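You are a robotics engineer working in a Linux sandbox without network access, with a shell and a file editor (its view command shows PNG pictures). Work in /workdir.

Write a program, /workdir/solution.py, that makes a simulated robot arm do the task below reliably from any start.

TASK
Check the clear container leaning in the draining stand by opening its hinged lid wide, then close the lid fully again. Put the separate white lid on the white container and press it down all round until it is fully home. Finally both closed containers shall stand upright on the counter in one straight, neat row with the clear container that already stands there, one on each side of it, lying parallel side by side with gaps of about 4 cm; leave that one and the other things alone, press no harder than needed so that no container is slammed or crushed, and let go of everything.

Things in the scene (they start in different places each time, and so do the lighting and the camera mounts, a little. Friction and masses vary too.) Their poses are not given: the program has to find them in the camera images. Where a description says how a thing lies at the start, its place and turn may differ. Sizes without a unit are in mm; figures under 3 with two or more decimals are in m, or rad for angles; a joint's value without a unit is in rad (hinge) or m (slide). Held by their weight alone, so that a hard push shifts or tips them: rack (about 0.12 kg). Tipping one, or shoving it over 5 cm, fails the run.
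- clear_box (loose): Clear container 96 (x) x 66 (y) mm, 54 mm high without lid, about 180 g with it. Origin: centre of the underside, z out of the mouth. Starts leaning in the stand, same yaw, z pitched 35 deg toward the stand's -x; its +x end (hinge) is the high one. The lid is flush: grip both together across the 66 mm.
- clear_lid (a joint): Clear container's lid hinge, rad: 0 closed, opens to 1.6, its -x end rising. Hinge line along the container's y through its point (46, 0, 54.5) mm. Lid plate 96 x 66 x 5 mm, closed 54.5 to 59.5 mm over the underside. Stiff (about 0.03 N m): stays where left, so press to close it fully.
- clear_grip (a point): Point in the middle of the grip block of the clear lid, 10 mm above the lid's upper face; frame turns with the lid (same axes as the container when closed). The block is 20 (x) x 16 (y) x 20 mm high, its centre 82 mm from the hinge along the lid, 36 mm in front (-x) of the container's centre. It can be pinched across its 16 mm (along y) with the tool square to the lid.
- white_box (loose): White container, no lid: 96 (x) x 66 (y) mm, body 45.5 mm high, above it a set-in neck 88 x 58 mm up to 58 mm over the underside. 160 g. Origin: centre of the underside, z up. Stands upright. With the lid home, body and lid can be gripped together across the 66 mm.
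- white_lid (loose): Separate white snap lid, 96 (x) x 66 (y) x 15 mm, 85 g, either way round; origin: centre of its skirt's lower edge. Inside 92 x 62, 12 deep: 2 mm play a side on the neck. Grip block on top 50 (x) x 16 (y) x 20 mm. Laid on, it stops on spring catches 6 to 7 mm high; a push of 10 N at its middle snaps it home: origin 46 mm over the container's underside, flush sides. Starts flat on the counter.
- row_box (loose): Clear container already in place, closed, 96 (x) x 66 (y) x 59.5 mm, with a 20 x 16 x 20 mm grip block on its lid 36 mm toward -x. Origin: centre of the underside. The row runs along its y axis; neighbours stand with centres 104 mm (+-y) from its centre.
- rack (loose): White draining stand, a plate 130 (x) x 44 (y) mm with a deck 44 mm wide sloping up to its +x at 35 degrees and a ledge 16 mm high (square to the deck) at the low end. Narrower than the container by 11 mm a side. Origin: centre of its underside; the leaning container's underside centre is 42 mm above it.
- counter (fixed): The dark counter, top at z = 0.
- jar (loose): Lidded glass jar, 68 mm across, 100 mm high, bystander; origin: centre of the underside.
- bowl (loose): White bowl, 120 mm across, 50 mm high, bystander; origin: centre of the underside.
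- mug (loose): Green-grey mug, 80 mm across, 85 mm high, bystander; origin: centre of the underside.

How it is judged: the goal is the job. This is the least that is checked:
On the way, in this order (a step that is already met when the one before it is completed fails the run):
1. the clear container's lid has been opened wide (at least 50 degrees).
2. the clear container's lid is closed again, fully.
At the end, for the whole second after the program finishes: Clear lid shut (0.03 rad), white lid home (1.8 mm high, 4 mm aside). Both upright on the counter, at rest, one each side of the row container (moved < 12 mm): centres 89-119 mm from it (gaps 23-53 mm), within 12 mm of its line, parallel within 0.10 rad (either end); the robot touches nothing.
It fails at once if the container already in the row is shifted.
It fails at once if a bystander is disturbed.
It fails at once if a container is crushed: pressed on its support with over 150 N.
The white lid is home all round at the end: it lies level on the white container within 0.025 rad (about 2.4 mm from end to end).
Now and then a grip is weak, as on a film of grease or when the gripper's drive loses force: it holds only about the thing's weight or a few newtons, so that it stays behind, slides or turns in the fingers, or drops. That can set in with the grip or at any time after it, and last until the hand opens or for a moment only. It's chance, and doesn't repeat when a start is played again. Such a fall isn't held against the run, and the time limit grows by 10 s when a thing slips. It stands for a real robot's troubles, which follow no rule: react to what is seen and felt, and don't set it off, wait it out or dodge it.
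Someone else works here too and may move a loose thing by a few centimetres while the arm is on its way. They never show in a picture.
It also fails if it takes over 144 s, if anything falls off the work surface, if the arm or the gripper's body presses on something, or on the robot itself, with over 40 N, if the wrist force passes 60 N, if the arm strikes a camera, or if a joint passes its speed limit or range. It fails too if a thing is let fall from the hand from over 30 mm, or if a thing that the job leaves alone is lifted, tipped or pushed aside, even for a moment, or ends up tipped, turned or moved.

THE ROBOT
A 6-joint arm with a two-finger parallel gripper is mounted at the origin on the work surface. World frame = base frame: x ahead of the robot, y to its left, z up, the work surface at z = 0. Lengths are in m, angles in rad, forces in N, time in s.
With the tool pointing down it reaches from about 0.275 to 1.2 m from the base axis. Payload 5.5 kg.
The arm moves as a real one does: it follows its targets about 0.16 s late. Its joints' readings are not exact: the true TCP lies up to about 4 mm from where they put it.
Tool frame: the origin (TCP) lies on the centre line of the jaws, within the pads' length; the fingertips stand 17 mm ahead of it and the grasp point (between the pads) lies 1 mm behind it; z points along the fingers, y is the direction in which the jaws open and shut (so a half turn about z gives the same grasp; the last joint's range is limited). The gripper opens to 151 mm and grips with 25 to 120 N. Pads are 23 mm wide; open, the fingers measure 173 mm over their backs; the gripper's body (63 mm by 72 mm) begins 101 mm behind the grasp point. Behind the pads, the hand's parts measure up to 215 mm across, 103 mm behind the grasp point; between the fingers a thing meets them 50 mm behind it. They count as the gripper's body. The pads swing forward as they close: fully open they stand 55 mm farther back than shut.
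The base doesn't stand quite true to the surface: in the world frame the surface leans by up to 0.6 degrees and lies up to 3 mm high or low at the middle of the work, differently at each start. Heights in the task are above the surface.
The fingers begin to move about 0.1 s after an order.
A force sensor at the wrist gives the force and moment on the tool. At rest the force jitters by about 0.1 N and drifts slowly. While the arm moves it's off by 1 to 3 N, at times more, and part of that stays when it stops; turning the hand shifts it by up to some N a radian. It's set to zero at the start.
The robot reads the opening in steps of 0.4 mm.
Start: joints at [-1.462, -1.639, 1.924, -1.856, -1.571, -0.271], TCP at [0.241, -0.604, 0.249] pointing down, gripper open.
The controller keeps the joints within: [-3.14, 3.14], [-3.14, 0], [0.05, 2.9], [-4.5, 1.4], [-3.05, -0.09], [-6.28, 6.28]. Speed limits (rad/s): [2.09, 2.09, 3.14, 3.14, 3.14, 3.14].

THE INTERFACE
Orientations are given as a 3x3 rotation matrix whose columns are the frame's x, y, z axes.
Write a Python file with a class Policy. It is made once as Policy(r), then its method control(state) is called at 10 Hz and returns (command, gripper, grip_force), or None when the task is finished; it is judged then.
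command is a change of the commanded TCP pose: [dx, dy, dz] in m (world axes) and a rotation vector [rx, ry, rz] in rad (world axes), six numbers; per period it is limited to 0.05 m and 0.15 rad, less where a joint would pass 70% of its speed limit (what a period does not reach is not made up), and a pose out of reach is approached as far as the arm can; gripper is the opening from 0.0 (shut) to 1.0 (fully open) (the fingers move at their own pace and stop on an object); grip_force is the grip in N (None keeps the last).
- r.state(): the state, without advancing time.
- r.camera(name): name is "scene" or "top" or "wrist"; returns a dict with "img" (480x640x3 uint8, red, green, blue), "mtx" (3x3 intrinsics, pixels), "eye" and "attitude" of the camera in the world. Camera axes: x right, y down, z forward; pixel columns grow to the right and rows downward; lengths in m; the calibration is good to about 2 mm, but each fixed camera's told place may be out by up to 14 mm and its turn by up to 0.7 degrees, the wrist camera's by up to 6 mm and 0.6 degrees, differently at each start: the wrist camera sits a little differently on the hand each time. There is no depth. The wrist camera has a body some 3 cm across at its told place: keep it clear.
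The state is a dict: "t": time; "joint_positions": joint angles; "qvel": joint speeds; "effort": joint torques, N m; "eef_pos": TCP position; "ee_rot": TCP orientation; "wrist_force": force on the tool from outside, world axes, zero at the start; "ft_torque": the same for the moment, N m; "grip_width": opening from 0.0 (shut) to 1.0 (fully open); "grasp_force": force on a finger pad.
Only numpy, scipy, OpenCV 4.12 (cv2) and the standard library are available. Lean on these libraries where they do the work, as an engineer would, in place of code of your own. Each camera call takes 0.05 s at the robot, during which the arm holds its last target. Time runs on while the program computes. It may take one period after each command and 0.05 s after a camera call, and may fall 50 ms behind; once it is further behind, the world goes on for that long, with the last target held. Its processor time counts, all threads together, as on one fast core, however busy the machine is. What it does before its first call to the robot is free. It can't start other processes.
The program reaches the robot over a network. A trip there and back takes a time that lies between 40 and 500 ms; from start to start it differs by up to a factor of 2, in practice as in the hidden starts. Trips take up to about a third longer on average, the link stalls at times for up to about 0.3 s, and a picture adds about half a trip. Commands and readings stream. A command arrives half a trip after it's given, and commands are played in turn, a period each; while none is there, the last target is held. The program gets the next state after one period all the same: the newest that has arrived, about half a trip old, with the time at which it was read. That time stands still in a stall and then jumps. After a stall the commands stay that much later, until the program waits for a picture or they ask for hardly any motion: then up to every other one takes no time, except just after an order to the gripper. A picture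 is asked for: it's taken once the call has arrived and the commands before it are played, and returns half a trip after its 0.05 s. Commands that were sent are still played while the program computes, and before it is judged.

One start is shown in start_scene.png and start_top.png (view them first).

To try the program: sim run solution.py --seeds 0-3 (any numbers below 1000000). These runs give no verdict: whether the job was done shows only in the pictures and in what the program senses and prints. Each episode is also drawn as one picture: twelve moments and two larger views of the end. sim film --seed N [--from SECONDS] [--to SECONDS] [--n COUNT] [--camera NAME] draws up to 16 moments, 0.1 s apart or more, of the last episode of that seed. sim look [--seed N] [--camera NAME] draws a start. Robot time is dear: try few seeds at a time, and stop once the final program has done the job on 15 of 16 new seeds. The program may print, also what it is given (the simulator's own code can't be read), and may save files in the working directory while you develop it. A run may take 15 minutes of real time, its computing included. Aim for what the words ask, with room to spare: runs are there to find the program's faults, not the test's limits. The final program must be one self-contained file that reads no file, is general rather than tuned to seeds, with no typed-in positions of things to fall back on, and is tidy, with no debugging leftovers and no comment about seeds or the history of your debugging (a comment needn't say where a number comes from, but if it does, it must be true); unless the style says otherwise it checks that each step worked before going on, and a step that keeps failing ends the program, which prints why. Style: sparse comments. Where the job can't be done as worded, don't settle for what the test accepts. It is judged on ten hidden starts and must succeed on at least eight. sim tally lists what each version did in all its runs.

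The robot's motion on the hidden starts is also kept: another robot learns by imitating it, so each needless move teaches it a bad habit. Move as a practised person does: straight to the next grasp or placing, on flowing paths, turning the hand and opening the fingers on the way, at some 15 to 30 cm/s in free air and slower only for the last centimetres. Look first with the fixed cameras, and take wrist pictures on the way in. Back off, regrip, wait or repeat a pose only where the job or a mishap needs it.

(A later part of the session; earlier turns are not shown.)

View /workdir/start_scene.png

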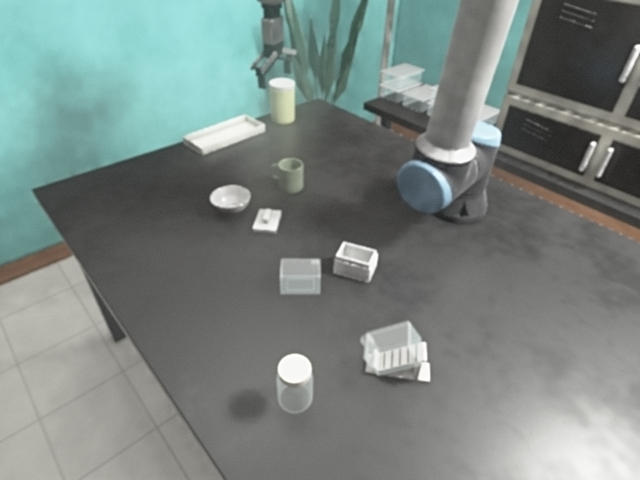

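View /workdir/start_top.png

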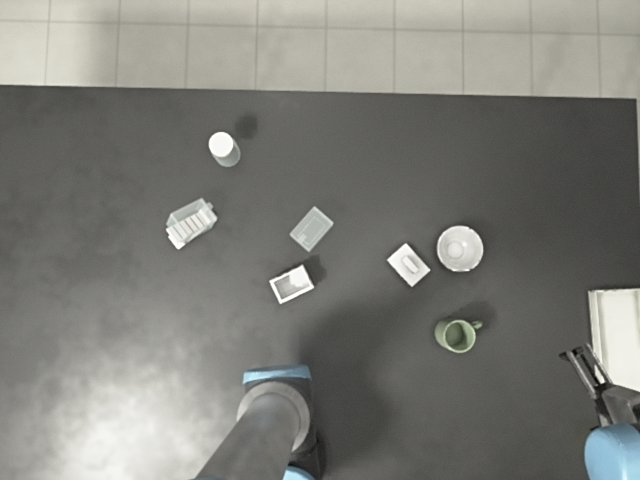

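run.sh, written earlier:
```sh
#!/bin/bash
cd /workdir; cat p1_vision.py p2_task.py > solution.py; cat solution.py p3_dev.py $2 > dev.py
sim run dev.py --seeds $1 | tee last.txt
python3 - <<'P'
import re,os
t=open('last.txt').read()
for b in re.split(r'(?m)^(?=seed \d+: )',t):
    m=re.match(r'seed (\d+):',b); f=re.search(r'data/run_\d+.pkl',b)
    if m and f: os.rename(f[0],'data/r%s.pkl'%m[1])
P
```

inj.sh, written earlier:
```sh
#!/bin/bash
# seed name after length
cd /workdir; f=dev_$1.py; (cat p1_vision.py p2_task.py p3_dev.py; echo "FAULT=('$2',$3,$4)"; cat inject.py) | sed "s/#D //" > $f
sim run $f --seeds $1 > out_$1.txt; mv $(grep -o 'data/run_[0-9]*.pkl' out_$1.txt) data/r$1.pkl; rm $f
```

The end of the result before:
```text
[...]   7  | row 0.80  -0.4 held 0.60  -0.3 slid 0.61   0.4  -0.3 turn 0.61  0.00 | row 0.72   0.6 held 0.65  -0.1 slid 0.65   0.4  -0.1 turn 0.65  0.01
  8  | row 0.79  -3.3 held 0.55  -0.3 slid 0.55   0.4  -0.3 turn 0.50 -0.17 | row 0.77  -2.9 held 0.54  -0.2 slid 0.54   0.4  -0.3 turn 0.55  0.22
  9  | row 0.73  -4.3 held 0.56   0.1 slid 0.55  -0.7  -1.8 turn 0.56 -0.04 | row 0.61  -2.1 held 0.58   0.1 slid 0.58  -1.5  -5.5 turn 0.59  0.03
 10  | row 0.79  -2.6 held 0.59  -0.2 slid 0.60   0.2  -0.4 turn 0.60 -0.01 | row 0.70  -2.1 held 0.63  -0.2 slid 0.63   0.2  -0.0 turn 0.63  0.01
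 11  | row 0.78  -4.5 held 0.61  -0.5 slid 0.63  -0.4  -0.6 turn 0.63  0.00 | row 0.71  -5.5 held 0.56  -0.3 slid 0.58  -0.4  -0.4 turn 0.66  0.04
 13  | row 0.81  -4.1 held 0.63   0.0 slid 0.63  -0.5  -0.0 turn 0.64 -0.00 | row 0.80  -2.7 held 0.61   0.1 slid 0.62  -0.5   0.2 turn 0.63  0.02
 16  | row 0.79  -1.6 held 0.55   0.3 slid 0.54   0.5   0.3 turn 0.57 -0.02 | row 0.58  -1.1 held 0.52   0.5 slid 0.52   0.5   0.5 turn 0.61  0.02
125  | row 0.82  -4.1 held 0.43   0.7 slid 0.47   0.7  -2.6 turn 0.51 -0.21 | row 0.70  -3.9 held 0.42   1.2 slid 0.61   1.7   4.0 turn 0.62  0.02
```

```bash
cd /workdir && cat p2_task.py
```

```bash
cd /workdir && cat p1_vision.py
```

```bash
cd /workdir && cat p3_dev.py run.sh inj.sh ed.py rp.py lg.py dv.py; sim tally; ls
```

```text


# ---------------------------------------------------------------- motion

FLIP = turn("x", np.pi)
PERIOD = 0.1
TRAVEL, LIFT, APPROACH, GENTLE = 0.28, 0.18, 0.13, 0.05
TURN_RATE = 1.25
JOINT_RATES = 0.55 * np.array([2.09, 2.09, 3.14, 3.14, 3.14, 3.14])
STIFFNESS = 15e3  # of a gripped thing against the counter, N/m
GRIP_FORCE = 25


class Mishap(Exception):
    """A step went wrong and may be tried again."""


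class GiveUp(Exception):
    """The job cannot be finished."""


def to_tool(v):
    """Tool pose of (x, y, z, yaw, pitch, roll); it points down when the angles are zero."""
    return frame(Rotation.from_euler("ZYX", v[3:]).as_matrix(), v[:3]) @ FLIP


def from_tool(tool, near=None):
    """Inverse of to_tool; yaw is taken the short way round from near unless the last joint would run out."""
    v = np.r_[tool[:3, 3], Rotation.from_matrix((tool @ FLIP)[:3, :3]).as_euler("ZYX")]
    if near is not None:
        bearing = np.arctan2(v[1], v[0]) - 0.3
        yaws = [a for a in v[3] + 2 * np.pi * span(2, 1) if abs(bearing - a) < 5.2]
        v[3] = min(yaws, key=lambda a: abs(a - near[3]))
    return v


def raised(pose, height):
    return shift(z=height) @ pose


class Arm:
    """Motions are generators that advance the commanded pose by one period at a time."""

    def __init__(self, state):
        self.state, self.width = state, OPENING
        self.aim = from_tool(self.actual)
        self.holding = None  # thickness of what is gripped
        self.last_hold = None  # tool pose when it was last felt
        self.rest = None  # vertical force with the arm standing still

    @property
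    def tool(self):
        return to_tool(self.aim)

    @property
    def actual(self):
        return frame(self.state["ee_rot"], self.state["eef_pos"])

    @property
    def gap(self):
        return self.state["grip_width"] * OPENING

    def feel(self):
        if self.holding and self.gap < self.holding - 6 * MM:
            self.holding = None
            raise Mishap("it slipped out of the fingers")
        self.last_hold = self.actual

    def tick(self):
        yield
        if self.rest is None:
            self.rest = self.state["wrist_force"][2]
        self.feel()

    def wait(self, periods):
        for _ in range(periods):
            yield from self.tick()

    def move(self, *legs, blend=5):
        """Pass through (tool pose, speed) legs without stopping, rounding the corners."""
        knots, times = [self.aim], [0.0]
        for tool, speed in legs:
            a, b = knots[-1], from_tool(tool, knots[-1])
            n = int(norm(b - a) / 0.3) + 1
            joints = np.unwrap([joint_angles(to_tool(v)) for v in np.linspace(a, b, n + 1)], axis=0)
            times.append(times[-1] + max(norm(b[:3] - a[:3]) / speed, norm(b[3:] - a[3:]) / TURN_RATE, 1e-3,
                                         (n * np.abs(np.diff(joints, axis=0)) / JOINT_RATES).max()))
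            knots.append(b)
        clock = np.linspace(0, times[-1], int(np.ceil(times[-1] / PERIOD)) + 1)[1:]
        path = np.array([np.interp(clock, times, column) for column in np.transpose(knots)]).T
        path = np.vstack([[knots[0]] * (blend - 1), path, [knots[-1]] * (blend - 1)])
        window = np.hanning(blend + 4)[2:-2]
        path = np.array([np.convolve(column, window / window.sum(), "valid") for column in path.T]).T
        before = norm(self.state["wrist_force"])
        for self.aim in path:
            yield from self.tick()
            if norm(self.state["wrist_force"]) > before + 25:
                self.aim = from_tool(self.actual, self.aim)
                raise Mishap("the hand ran into something")

    def press(self, expected, depth, force, snag=np.inf):
        """Go down until the force is felt, at most to depth below the expected height.

        Returns how far above the expected height that was, or None. Higher than snag above it, a light
        touch is enough to stop. The command leads the measured height by only a millimetre or two,
        which bounds the force whatever the link's delay.
        """
        floor = expected - depth
        for _ in range(300):
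            z, push = self.state["eef_pos"][2], self.state["wrist_force"][2] - self.rest
            limit = 4 if z > expected + snag else force
            if push > limit + 4 * (z > self.aim[2] + 3 * MM):
                self.aim[2] = z + (push - 2 * limit) / STIFFNESS * (push > 2 * limit)
                yield from self.tick()
                return z - expected
            if z < floor + 0.5 * MM:
                break
            lead = np.clip(0.6 * (z - expected), 1.2 * MM, 2.6 * MM)
            self.aim[2] = max(min(self.aim[2], z - lead), self.aim[2] - lead / 4, floor)
            yield from self.tick()
        return None

    def grip(self, thickness):
        self.width = 0.0
        for _ in range(20):
            yield from self.tick()
            if self.gap < thickness - 4 * MM or self.gap < thickness + 2 * MM and self.state["grasp_force"] > 1:
                break
        if abs(self.gap - thickness) > 4 * MM:
            raise Mishap(f"the fingers closed to {self.gap / MM:.0f} mm instead of {thickness / MM:.0f}")
        self.holding = thickness

    def release(self, width):
        periods = 3 + int((width - self.gap) / (25 * MM))
        self.holding, self.width = None, width
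        yield from self.wait(periods)


# ---------------------------------------------------------------- the job

# The tool's pose in a thing's frame, and the openings when holding, coming in and letting go.
Grip = namedtuple("Grip", "pose thickness approach leave")


def make_grip(x, tips, thickness, approach, leave, yaw=0.0):
    """All in mm; tips is the height of the fingertips over the thing's origin."""
    pose = shift(x * MM, 0, tips * MM + fingertip(thickness * MM)) @ turn("z", yaw) @ FLIP
    return Grip(pose, thickness * MM, approach * MM, leave * MM)


def hand_points(width):
    """Points all over the hand, in the tool frame."""
    parts = hand_parts(width)
    return np.concatenate(parts + [(p[:, None] + p).reshape(-1, 3)[1::5] / 2 for p in parts])


ACROSS = make_grip(0, 28, 66, 86, 78)
ENDWISE = make_grip(0, 32, 96, 116, 108, np.pi / 2)
CLEAR_PINCH = make_grip(-36, 64.5, 16, 40, 36)
LID_PINCH = make_grip(0, 19, 16, 40, 36)
HOME, RIM = 46 * MM, 58 * MM
PITCH = 104 * MM
WIDE_OPEN = 1.17
SNAP = 14
HALF_TURN = turn("z", np.pi)
GOOD = 0.5
TRIES = 4


class Policy:
    def __init__(self, r):
        self.r, self.mount, self.script, self.arm = r, Mount(), self.job(), None
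        self.shapes = dict(rack=FULL_RACK, row=CLEAR, white=WHITE_BOX, lid=WHITE_LID, jar=JAR, bowl=BOWL, mug=MUG)
        self.poses = {}
        self.exact = set()  # things the wrist camera has located
        self.lost = set()  # things that must be searched for
        self.done = set()
        self.sides = {}  # direction from the row container to each place
        self.held, self.in_hand, self.doubt = None, None, 0.0
        self.grip = None
        self.lid_ajar, self.was_opened, self.lid_proud = False, False, False

    def control(self, state):
        self.arm = self.arm or Arm(state)
        self.arm.state, before = state, self.arm.tool
        try:
            next(self.script)
        except StopIteration:
            return None
        after = self.arm.tool
        return np.r_[after[:3, 3] - before[:3, 3], rotvec(after @ inv(before))], self.arm.width / OPENING, GRIP_FORCE

    def say(self, text):
        print(f"{self.arm.state['t']:6.1f} s  {text}")

    def job(self):
        """Work through the steps; a mishap may undo earlier ones, which are then taken again."""
        try:
            self.look_around()
            steps, failures, shaken = self.plan(), Counter(), False
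            while step := next((s for s in steps if s not in self.done), None):
                try:
                    if shaken:
                        shaken = False
                        yield from self.back_off()
                    yield from step()
                    self.done.add(step)
                except Mishap as mishap:
                    self.say(f"{step.__name__}: {mishap}")
                    failures[step], shaken = failures[step] + 1, True
                    if failures[step] == TRIES:
                        raise GiveUp(f"{step.__name__} keeps failing") from mishap
            self.say("done")
        except GiveUp as reason:
            self.say(f"giving up: {reason}")

    def back_off(self):
        if self.held and not self.arm.holding:
            self.poses[self.held] = self.arm.last_hold @ self.in_hand
            self.lost.add(self.held)
            self.held = None
        if not self.held:
            yield from self.arm.release(max(self.arm.gap + 12 * MM, 40 * MM))
            yield from self.arm.move((self.arm.tool @ shift(z=-30 * MM), APPROACH), blend=3)

    # ------------------------------------------------------------ seeing

    def look_around(self):
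        top, scene = View(self.r.camera("top")), View(self.r.camera("scene"))
        self.look()
        self.poses = survey(top, scene, self.shapes)
        for name in self.shapes.keys() - self.poses.keys():
            if not self.shapes[name].cylinder:
                raise GiveUp(f"cannot see the {name}")
            self.say(f"no {name} in sight")

    def look(self):
        """A wrist picture with the mount corrected and the hand and its load masked."""
        view = View(self.r.camera("wrist"))
        self.arm.state, self.arm.rest = self.r.state(), None
        self.arm.feel()
        told = inv(self.arm.actual) @ view.pose if self.mount.told is None else self.mount.told
        tool = view.pose @ inv(told)
        if not self.held and abs(self.arm.gap - self.arm.width) < MM:
            self.mount.update(view, told, self.arm.width)
        view.pose = self.mount.pose
        for part in hand_parts(self.arm.gap):
            view.hide(part)
        if self.held:
            self.measure_held(view)
            for block in self.shapes[self.held].blocks:
                view.hide(apply(self.in_hand, block.corners))
        view.pose = tool @ self.mount.pose
        return view

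    def measure_held(self, view):
        """Find where the held thing sits between the fingers; the view is posed in the tool frame."""
        shape, expected = self.shapes[self.held], self.in_hand
        axes = np.abs(expected[:3, :3].T)
        firm = view.refine(shape, expected, np.r_[axes @ (2 * MM, 2 * MM, 0.6 * MM), axes @ (0.003, 0.003, 0.005)],
                           (4, 3, 2))
        loose = view.locate(shape, [turn("y", a) @ expected for a in span(0.8, 0.1)],
                            grid(span(21 * MM, 3 * MM), [0], np.arange(-9, 34, 3) * MM),
                            np.r_[axes @ (5 * MM, 1 * MM, 5 * MM), axes @ (0.005, 0.1, 0.005)], 2, 2)
        fit = loose if loose.quality > firm.quality + 0.12 else firm
        slid = norm(apply(fit.pose, shape.points) - apply(expected, shape.points), axis=1).max()
        #D self.say(f"held {firm.quality:.2f} {loose.quality:.2f} {(inv(expected) @ firm.pose)[:3, 3] / MM} {rotvec(inv(expected) @ firm.pose)} | {(inv(expected) @ loose.pose)[:3, 3] / MM} {rotvec(inv(expected) @ loose.pose)}")
        if fit.quality < 0.35:
            self.doubt = 30 * MM
            self.say(f"cannot see how the {self.held} sits in the hand")
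            return
        if slid > 5 * MM:
            self.say(f"the {self.held} has slid {slid / MM:.0f} mm in the fingers")
        self.in_hand, self.doubt = fit.pose, 5 * MM * (slid > 5 * MM)

    def find(self, view, name, radius=70 * MM, shape=None, sigma=ON_COUNTER):
        """Refit a thing near where it was last seen."""
        shape, guess = shape or self.shapes[name], self.poses[name]
        guess, sigma = (upright(guess), sigma) if tilt_of(guess) < 0.06 else (guess, ASKEW)
        yaws = np.add.outer([0, np.pi], span(0.08, 0.08)).ravel() if name == "row" else span(0.4, 0.08)
        fit = view.locate(shape, [guess @ turn("z", a) for a in yaws], plane_moves(radius, 5 * MM), sigma, 2, 2)
        if fit.quality < GOOD and sigma is not ASKEW:
            turned = [guess @ turn("z", a) for a in span(3.1, 0.1)]
            fit = view.locate(shape, turned, plane_moves(radius, 5 * MM), sigma, 2)
        fit = view.polish(shape, fit, sigma)
        #D self.say(f"{name} {fit.quality:.2f} {fit.pose[:3, 3] / MM} yaw {yaw_of(fit.pose):.3f} moved {(fit.pose - guess)[:3, 3] / MM} {rotvec(inv(guess) @ fit.pose)}")
        if fit.quality < GOOD - 0.1 * (shape is FULL_RACK):
            self.lost |= {name} - {"row"}
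            raise Mishap(f"the {name} is not where it was")
        if name == "row" and name not in self.exact:
            for other in set(self.poses) - self.exact:
                self.poses[other] = shift(*(fit.pose - guess)[:3, 3]) @ self.poses[other]
        self.poses[name] = fit.pose
        self.exact.add(name)
        return fit.pose

    def refit_neighbours(self, view, centre, skip):
        """Update the things in sight that stand close to this place."""
        for name in set(self.poses) - {self.held, *skip}:
            shape, pose = self.shapes[name], self.poses[name]
            near = shape.distance(apply(inv(pose), centre[None, :3, 3] + (0, 0, 0.03)))[0] < 0.1
            if near and view.shows(view.project(apply(pose, shape.points))).mean() > 0.6:
                radius = 50 * MM if name in ("white", "lid") else 25 * MM
                fit = view.locate(shape, [pose], plane_moves(radius, 5 * MM), LEVEL_KNOWN, 2, 1)
                #D self.say(f"  neighbour {name} {fit.quality:.2f} {(fit.pose - pose)[:3, 3] / MM}")
                if fit.quality > GOOD:
                    self.poses[name] = fit.pose
                    self.exact.add(name)

    def lid_angle(self, view, box, most):
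        angles = np.arange(0, most, 0.015)
        poses = [box @ swung(a) for a in angles]
        return angles[np.argmax([view.quality(view.edges(CLEAR_LID, p), p) for p in poses])]

    def seek(self, name):
        """Search from above for a thing that has been dropped or moved."""
        if name not in self.lost:
            return
        spot = self.poses[name][:2, 3]
        yield from self.travel(to_tool(np.r_[spot, 0.2, self.arm.aim[3], 0, 0]) @ shift(-0.02), lift=20 * MM)
        view = self.look()
        for other in set(self.poses) - self.lost - {"rack", "white" if name == "lid" else None}:
            view.hide(apply(self.poses[other], self.shapes[other].points))
        ground = shift(*spot, self.poses["row"][2, 3])
        options = [(self.shapes[name], ground)]
        if name == "lid":
            options.append((WHITE_LID, raised(ground, RIM - 4 * MM)))
        if self.shapes[name] is WHITE_SHUT:
            options.append((WHITE_BOX, ground))
        fits = [(view.locate(shape, [pose @ turn("z", a) for a in span(3.1, 0.1)], plane_moves(0.11, 6 * MM),
                             ON_COUNTER, 2, 4), shape) for shape, pose in options]
< truncated lines 332-376 >
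...ges, axis=1))
        return shift(*nudges[best]) @ place, room[best]

    def white_grip(self, side):
        """The grip for carrying the white container: across it, unless the hand has more room endwise."""
        def room(grip):
            hand = apply(self.poses["white"] @ grip.pose, hand_points(grip.approach))
            return min(self.clearance(hand, ("white", "lid")).min(), self.slot("white", side, grip, ("lid",))[1])

        return ACROSS if room(ACROSS) > min(5 * MM, room(ENDWISE) - MM) else ENDWISE

    def plan(self):
        """Choose which container goes on which side; the white one goes first only if it has to."""
        options = []
        for sign, white_first in itertools.product((-1, 1), (False, True)):
            side = sign * self.poses["row"][:3, 1]
            clear, clear_room = self.slot("clear", side, ACROSS, ("lid", "white") if white_first else ())
            white, white_room = self.slot("white", -side, self.white_grip(-side), ("lid",))
            way = norm((clear - self.poses["rack"])[:2, 3]) + norm((white - self.poses["white"])[:2, 3])
            squeeze = max(8 * MM - clear_room, 0) + 0.7 * max(8 * MM - white_room, 0)
            options.append((way + white_first + 1000 * squeeze, sign, white_first, min(clear_room, white_room)))
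        _, sign, white_first, room = min(options)
        #D self.say(f"plan {sign} {white_first} {room / MM:.1f}")
        if room <= 0:
            raise GiveUp("something that must be left alone stands where the row has to go")
        self.sides = dict(clear=sign * self.poses["row"][:3, 1], white=-sign * self.poses["row"][:3, 1])
        clear, white = [self.place_clear, self.check_clear], [self.lid_white, self.place_white]
        return (white + clear if white_first else clear + white) + [self.inspect]

    def travel(self, goal, *then, lift=0.0):
        """Go to the tool pose, or as low over it as is safe, in an arch no higher than needed; then more legs."""
        body, margin = hand_points(max(self.arm.gap, self.arm.width)), 18 * MM
        if self.held:
            body, margin = np.vstack([body, apply(self.in_hand, self.shapes[self.held].points)]), 28 * MM
        start, end = self.arm.aim + (0, 0, lift, 0, 0, 0), from_tool(goal, self.arm.aim)
        way = np.linspace(start, end, int(norm((end - start)[:2]) / 0.035) + 2)
        for v in way:
            points = apply(to_tool(v), body)
            points = points[points[:, 2] < 0.17]
            while len(points) and self.clearance(points).min() < margin:
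                points[:, 2] += 8 * MM
                v[2] += 8 * MM
        for i, j in itertools.combinations(range(len(way)), 2):
            way[i:j + 1, 2] = np.maximum(way[i:j + 1, 2], np.linspace(way[i, 2], way[j, 2], j - i + 1))
        legs = [(to_tool(v), TRAVEL) for v in way[1:]]
        yield from self.arm.move((to_tool(way[0]), LIFT), *legs, *then)

    def nearest(self, pose, grip):
        """The symmetric thing's pose, either way round, whichever turns the hand less."""
        return min(pose, pose @ HALF_TURN, key=lambda p: abs(from_tool(p @ grip, self.arm.aim)[3] - self.arm.aim[3]))

    def sight(self, points):
        """Directions in which the wrist camera sees points given in the tool frame."""
        local = apply(inv(self.mount.pose), points)
        return local[:, :2] / local[:, 2:]

    def viewpoint(self, name, goals):
        """A pose on the way to one of the goals from which the camera sees the thing past the hand and its load."""
        load = apply(self.in_hand, self.shapes[self.held].points)
        hulls = [Delaunay(self.sight(part)) for part in hand_parts(self.arm.gap) + [load]]
        points = apply(self.poses[name], self.shapes[name].points[::3] * (1.1, 1.15, 1))
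        offsets, options = grid(span(0.1, 0.02), span(0.1, 0.02), [0]), []
        for goal in goals:
            rays = self.sight(apply(inv(goal), (points - offsets[:, None]).reshape(-1, 3)))
            seen = np.all([h.find_simplex(rays) < 0 for h in hulls] + [(np.abs(rays) < (0.62, 0.48)).all(1)], 0)
            under = self.clearance((apply(goal, load[::6]) + offsets[:, None]).reshape(-1, 3))
            way = norm(goal[:2, 3] + offsets[:, :2] - self.arm.aim[:2], axis=1) + 1.3 * norm(offsets, axis=1)
            cost = (way + 0.15 * abs(from_tool(goal, self.arm.aim)[3] - self.arm.aim[3])
                    + np.maximum(0.9 - seen.reshape(len(offsets), -1).mean(1), 0)
                    + 3 * np.maximum(28 * MM - under.reshape(len(offsets), -1).min(1), 0))
            options.append((cost.min(), shift(*offsets[cost.argmin()]) @ goal))
        return min(options, key=lambda option: option[0])[1]

    def look_past_load(self, name, goals, lift):
        """Carry the load toward one of goals(), locating the thing on the way; look again if it was half hidden."""
        for _ in range(2):
            yield from self.travel(self.viewpoint(name, goals()), lift=lift)
            view, lift = self.look(), 0.0
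            pose = self.find(view, name)
            if view.shows(view.project(apply(pose, view.edges(self.shapes[name], pose).point))).mean() > 0.6:
                break
        return view

    # ------------------------------------------------------------ handling

    def take(self, name, pose, grip):
        """Line up with the thing, come straight in along the fingers, and close them."""
        goal = pose @ grip.pose
        offset = (inv(goal) @ self.arm.tool)[:3, 3]
        lined_up = goal @ shift(z=offset[2] * (0.8 if norm(offset[:2]) < 50 * MM else 1))
        yield from self.arm.move((lined_up, LIFT), (goal @ shift(z=-8 * MM), APPROACH), (goal, GENTLE))
        self.in_hand, self.grip = inv(grip.pose), grip
        yield from self.arm.grip(grip.thickness)
        self.held = name

    def pick(self, name, grip):
        """Go to a thing, look at it from above, and take it."""
        def facing(pose):
            pose = upright(pose) if tilt_of(pose) < 0.06 else pose
            return pose if tilt_of(pose) > 0.06 and name == "clear" else self.nearest(pose, grip.pose)

        self.arm.width = grip.approach
        yield from self.seek(name)
        yield from self.travel(facing(self.poses[name]) @ grip.pose @ shift(-38 * MM, 8 * MM, -80 * MM), lift=15 * MM)
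        yield from self.take(name, facing(self.find(self.look(), name)), grip)

    def set_down(self):
        """Carry the held container to its place in the row, stand it there by touch and let go."""
        name = self.held

        def goal():
            place, room = self.slot(name, self.sides[name], self.grip)
            return (self.nearest(place, inv(self.in_hand)) if name == "white" else place) @ inv(self.in_hand), room

        view = yield from self.look_past_load("row", lambda: [raised(goal()[0], 75 * MM)], 25 * MM)
        self.refit_neighbours(view, goal()[0] @ self.in_hand, ["row"])
        tool, room = goal()
        #D self.say(f"room {room / MM:.1f}")
        if room < MM:
            raise Mishap("its place in the row is not free")
        above = 4.5 * MM + self.doubt
        yield from self.travel(raised(tool, 50 * MM + self.doubt), (raised(tool, above + 8 * MM), APPROACH),
                               (raised(tool, above), GENTLE))
        touch = yield from self.arm.press(tool[2, 3] + MM, 20 * MM, 2.5)
        #D self.say(f"touch {touch and touch / MM}")
        self.poses[name], self.held = raised(tool, max(touch or 0, -3 * MM) + MM) @ self.in_hand, None
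        yield from self.arm.release(self.grip.leave)

    def misplaced(self, name):
        row, pose = self.poses["row"], self.poses[name]
        along, across, _ = np.abs((inv(upright(row)) @ pose)[:3, 3])
        #D self.say(f"  {name} in row: {along / MM:.1f} {across / MM:.1f} {wrap(yaw_of(pose) - yaw_of(row), np.pi):.3f}")
        return along > 11 * MM or abs(across - PITCH) > 14 * MM or abs(wrap(yaw_of(pose) - yaw_of(row), np.pi)) > 0.07

    # ------------------------------------------------------------ steps

    def place_clear(self):
        if self.shapes["rack"] is FULL_RACK:
            self.arm.width = ACROSS.approach
            yield from self.seek("rack")
            yield from self.travel(self.poses["rack"] @ LEAN @ shift(z=85 * MM) @ ACROSS.pose, lift=15 * MM)
            self.poses["clear"] = self.find(self.look(), "rack") @ LEAN
            self.shapes.update(rack=RACK, clear=CLEAR)
            self.exact.add("clear")
            yield from self.take("clear", self.poses["clear"], ACROSS)
        elif not self.held:
            yield from self.pick("clear", ACROSS)
        yield from self.set_down()

    def check_clear(self):
        """Swing the lid wide open by its block, shut it again and press it home."""
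        if self.lid_ajar or "clear" in self.lost:
            over = self.poses["clear"] @ shift(0, 0, 0.2) @ FLIP
            yield from self.arm.move((raised(self.arm.tool, max(0.2 - self.arm.aim[2], 0)), LIFT), (over, TRAVEL))
            view = self.look()
            box = upright(self.find(view, "clear", 40 * MM, CLEAR_BODY))
            self.lost.discard("clear")
            angle = self.lid_angle(view, box, 1.62)
        else:
            over = raised(self.poses["clear"] @ CLEAR_PINCH.pose, 10 * MM)
            yield from self.travel(over) if norm(over[:2, 3] - self.arm.aim[:2]) > 0.06 else \
                self.arm.move((raised(self.arm.tool, over[2, 3] - self.arm.aim[2] - 8 * MM), LIFT), (over, APPROACH))
            view = self.look()
            box, angle = upright(self.find(view, "clear", 40 * MM)), 0.0
        #D self.say(f"angle {angle} {self.lid_angle(view, box, 0.2)}")
        if self.misplaced("clear") and angle < 0.1:
            self.done.discard(self.place_clear)
            raise Mishap("the clear container does not stand in the row")

        def arc(start, end):
            """Carried a little high, so that the hinge is never pressed onto the counter."""
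            return [(raised(box @ swung(a) @ CLEAR_PINCH.pose, 1.5 * MM), 0.08) for a in np.linspace(start, end, 13)[1:]]

        self.arm.width, pinch = CLEAR_PINCH.approach, box @ swung(angle) @ CLEAR_PINCH.pose
        lead_in = [(pinch @ shift(z=-45 * MM), LIFT)] if self.lid_ajar else []
        yield from self.arm.move(*lead_in, (pinch, GENTLE), blend=3)
        self.lid_ajar = True
        yield from self.arm.grip(CLEAR_PINCH.thickness)
        if not self.was_opened:
            yield from self.arm.move(*arc(angle, WIDE_OPEN))
            yield from self.arm.wait(3)
            #D if APEX: self.r.camera("scene")
            angle = WIDE_OPEN
        yield from self.arm.move(*arc(angle, 0.03), (raised(box @ CLEAR_PINCH.pose, 2 * MM) @ turn("y", 0.01), GENTLE))
        self.was_opened = True
        shut = yield from self.arm.press((box @ CLEAR_PINCH.pose)[2, 3], 9 * MM, 4)
        #D self.say(f"shut {shut and shut / MM}")
        if shut is None:
            raise Mishap("the clear lid gave no resistance")
        self.lid_ajar = False
        yield from self.arm.release(CLEAR_PINCH.leave)

    def lid_white(self):
        """Lay the lid on the white container and press it home in its middle."""
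        if not self.held:
            yield from self.seek("white")
            yield from self.pick("lid", LID_PINCH)
        yield from self.seek("white")

        def goals():
            above = shift(z=RIM + 30 * MM) @ inv(self.in_hand)
            return [upright(self.poses["white"]) @ way_round @ above for way_round in (np.eye(4), HALF_TURN)]

        view = yield from self.look_past_load("white", goals, 20 * MM)
        box = self.nearest(upright(self.poses["white"], RIM), inv(self.in_hand))
        self.refit_neighbours(view, box, ["white"])
        home, rim = box @ shift(z=HOME) @ inv(self.in_hand), RIM - HOME
        yield from self.travel(raised(home, rim + 29 * MM), (raised(home, rim + 10 * MM), APPROACH),
                               (raised(home, rim + 2.5 * MM + self.doubt / 2), GENTLE))
        stop = yield from self.arm.press(home[2, 3], 9 * MM, SNAP, snag=9 * MM + self.doubt / 4)
        #D self.say(f"home {stop and stop / MM}")
        if stop is None or stop > 2.5 * MM + self.doubt / 4:
            raise Mishap("the white lid did not go home")
        del self.poses["lid"]
        self.shapes["white"], self.poses["white"], self.held, self.lid_proud = WHITE_SHUT, box, None, False
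        grip = self.white_grip(self.sides["white"])
        yield from self.arm.release(grip.approach if grip is ACROSS else LID_PINCH.leave)

    def press_white_again(self):
        """Seat a lid that may have been jolted up."""
        yield from self.pick("white", LID_PINCH._replace(pose=shift(z=HOME) @ LID_PINCH.pose))
        self.held = None
        stop = yield from self.arm.press(self.arm.aim[2], 13 * MM, SNAP)
        if stop is None:
            raise Mishap("the white lid gave no resistance")
        self.poses["white"], self.lid_proud = raised(upright(self.poses["white"]), stop + MM), False
        yield from self.arm.release(LID_PINCH.leave)

    def check_white_lid(self, view):
        box = upright(self.poses["white"])
        offset = inv(box @ shift(z=HOME)) @ view.refine(WHITE_LID, box @ shift(z=HOME), ASKEW, (4, 3, 2)).pose
        #D self.say(f"  lid check {offset[:3, 3] / MM} {rotvec(offset)}")
        if offset[2, 3] > 3 * MM or tilt_of(offset) > 0.04:
            self.lid_proud = True
            raise Mishap("the white lid is not level with its container")

    def place_white(self):
        if not self.held:
            yield from self.seek("white")
            if self.lid_proud:
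                yield from self.press_white_again()
            grip = self.white_grip(self.sides["white"])
            if grip is ACROSS and self.arm.width == grip.approach:  # still over the lid that was just pressed
                view = self.look()
                self.check_white_lid(view)
                box = self.nearest(upright(self.find(view, "white", 20 * MM)), grip.pose)
                yield from self.take("white", box, grip)
            else:
                yield from self.pick("white", grip)
        yield from self.set_down()

    def inspect(self):
        """Withdraw to where the whole row is in sight, and check it."""
        row = self.nearest(upright(self.poses["row"]), FLIP)
        spot = (row @ (-0.03, 0, 0.17, 1))[:3]
        spot[:2] += 0.3 * (self.arm.aim[:2] - row[:2, 3])
        yield from self.travel(frame((row @ FLIP)[:3, :3], spot), lift=25 * MM)
        view = self.look()
        self.find(view, "row")
        for name, step in ("white", self.place_white), ("clear", self.place_clear):
            self.done.discard(step)
            self.find(view, name, 50 * MM, sigma=LEVEL_KNOWN)
            if self.misplaced(name):
                raise Mishap(f"the {name} container does not stand in the row")
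            self.done.add(step)
        #D self.say(f"angle {self.lid_angle(view, self.poses['clear'], 0.2)}")
```

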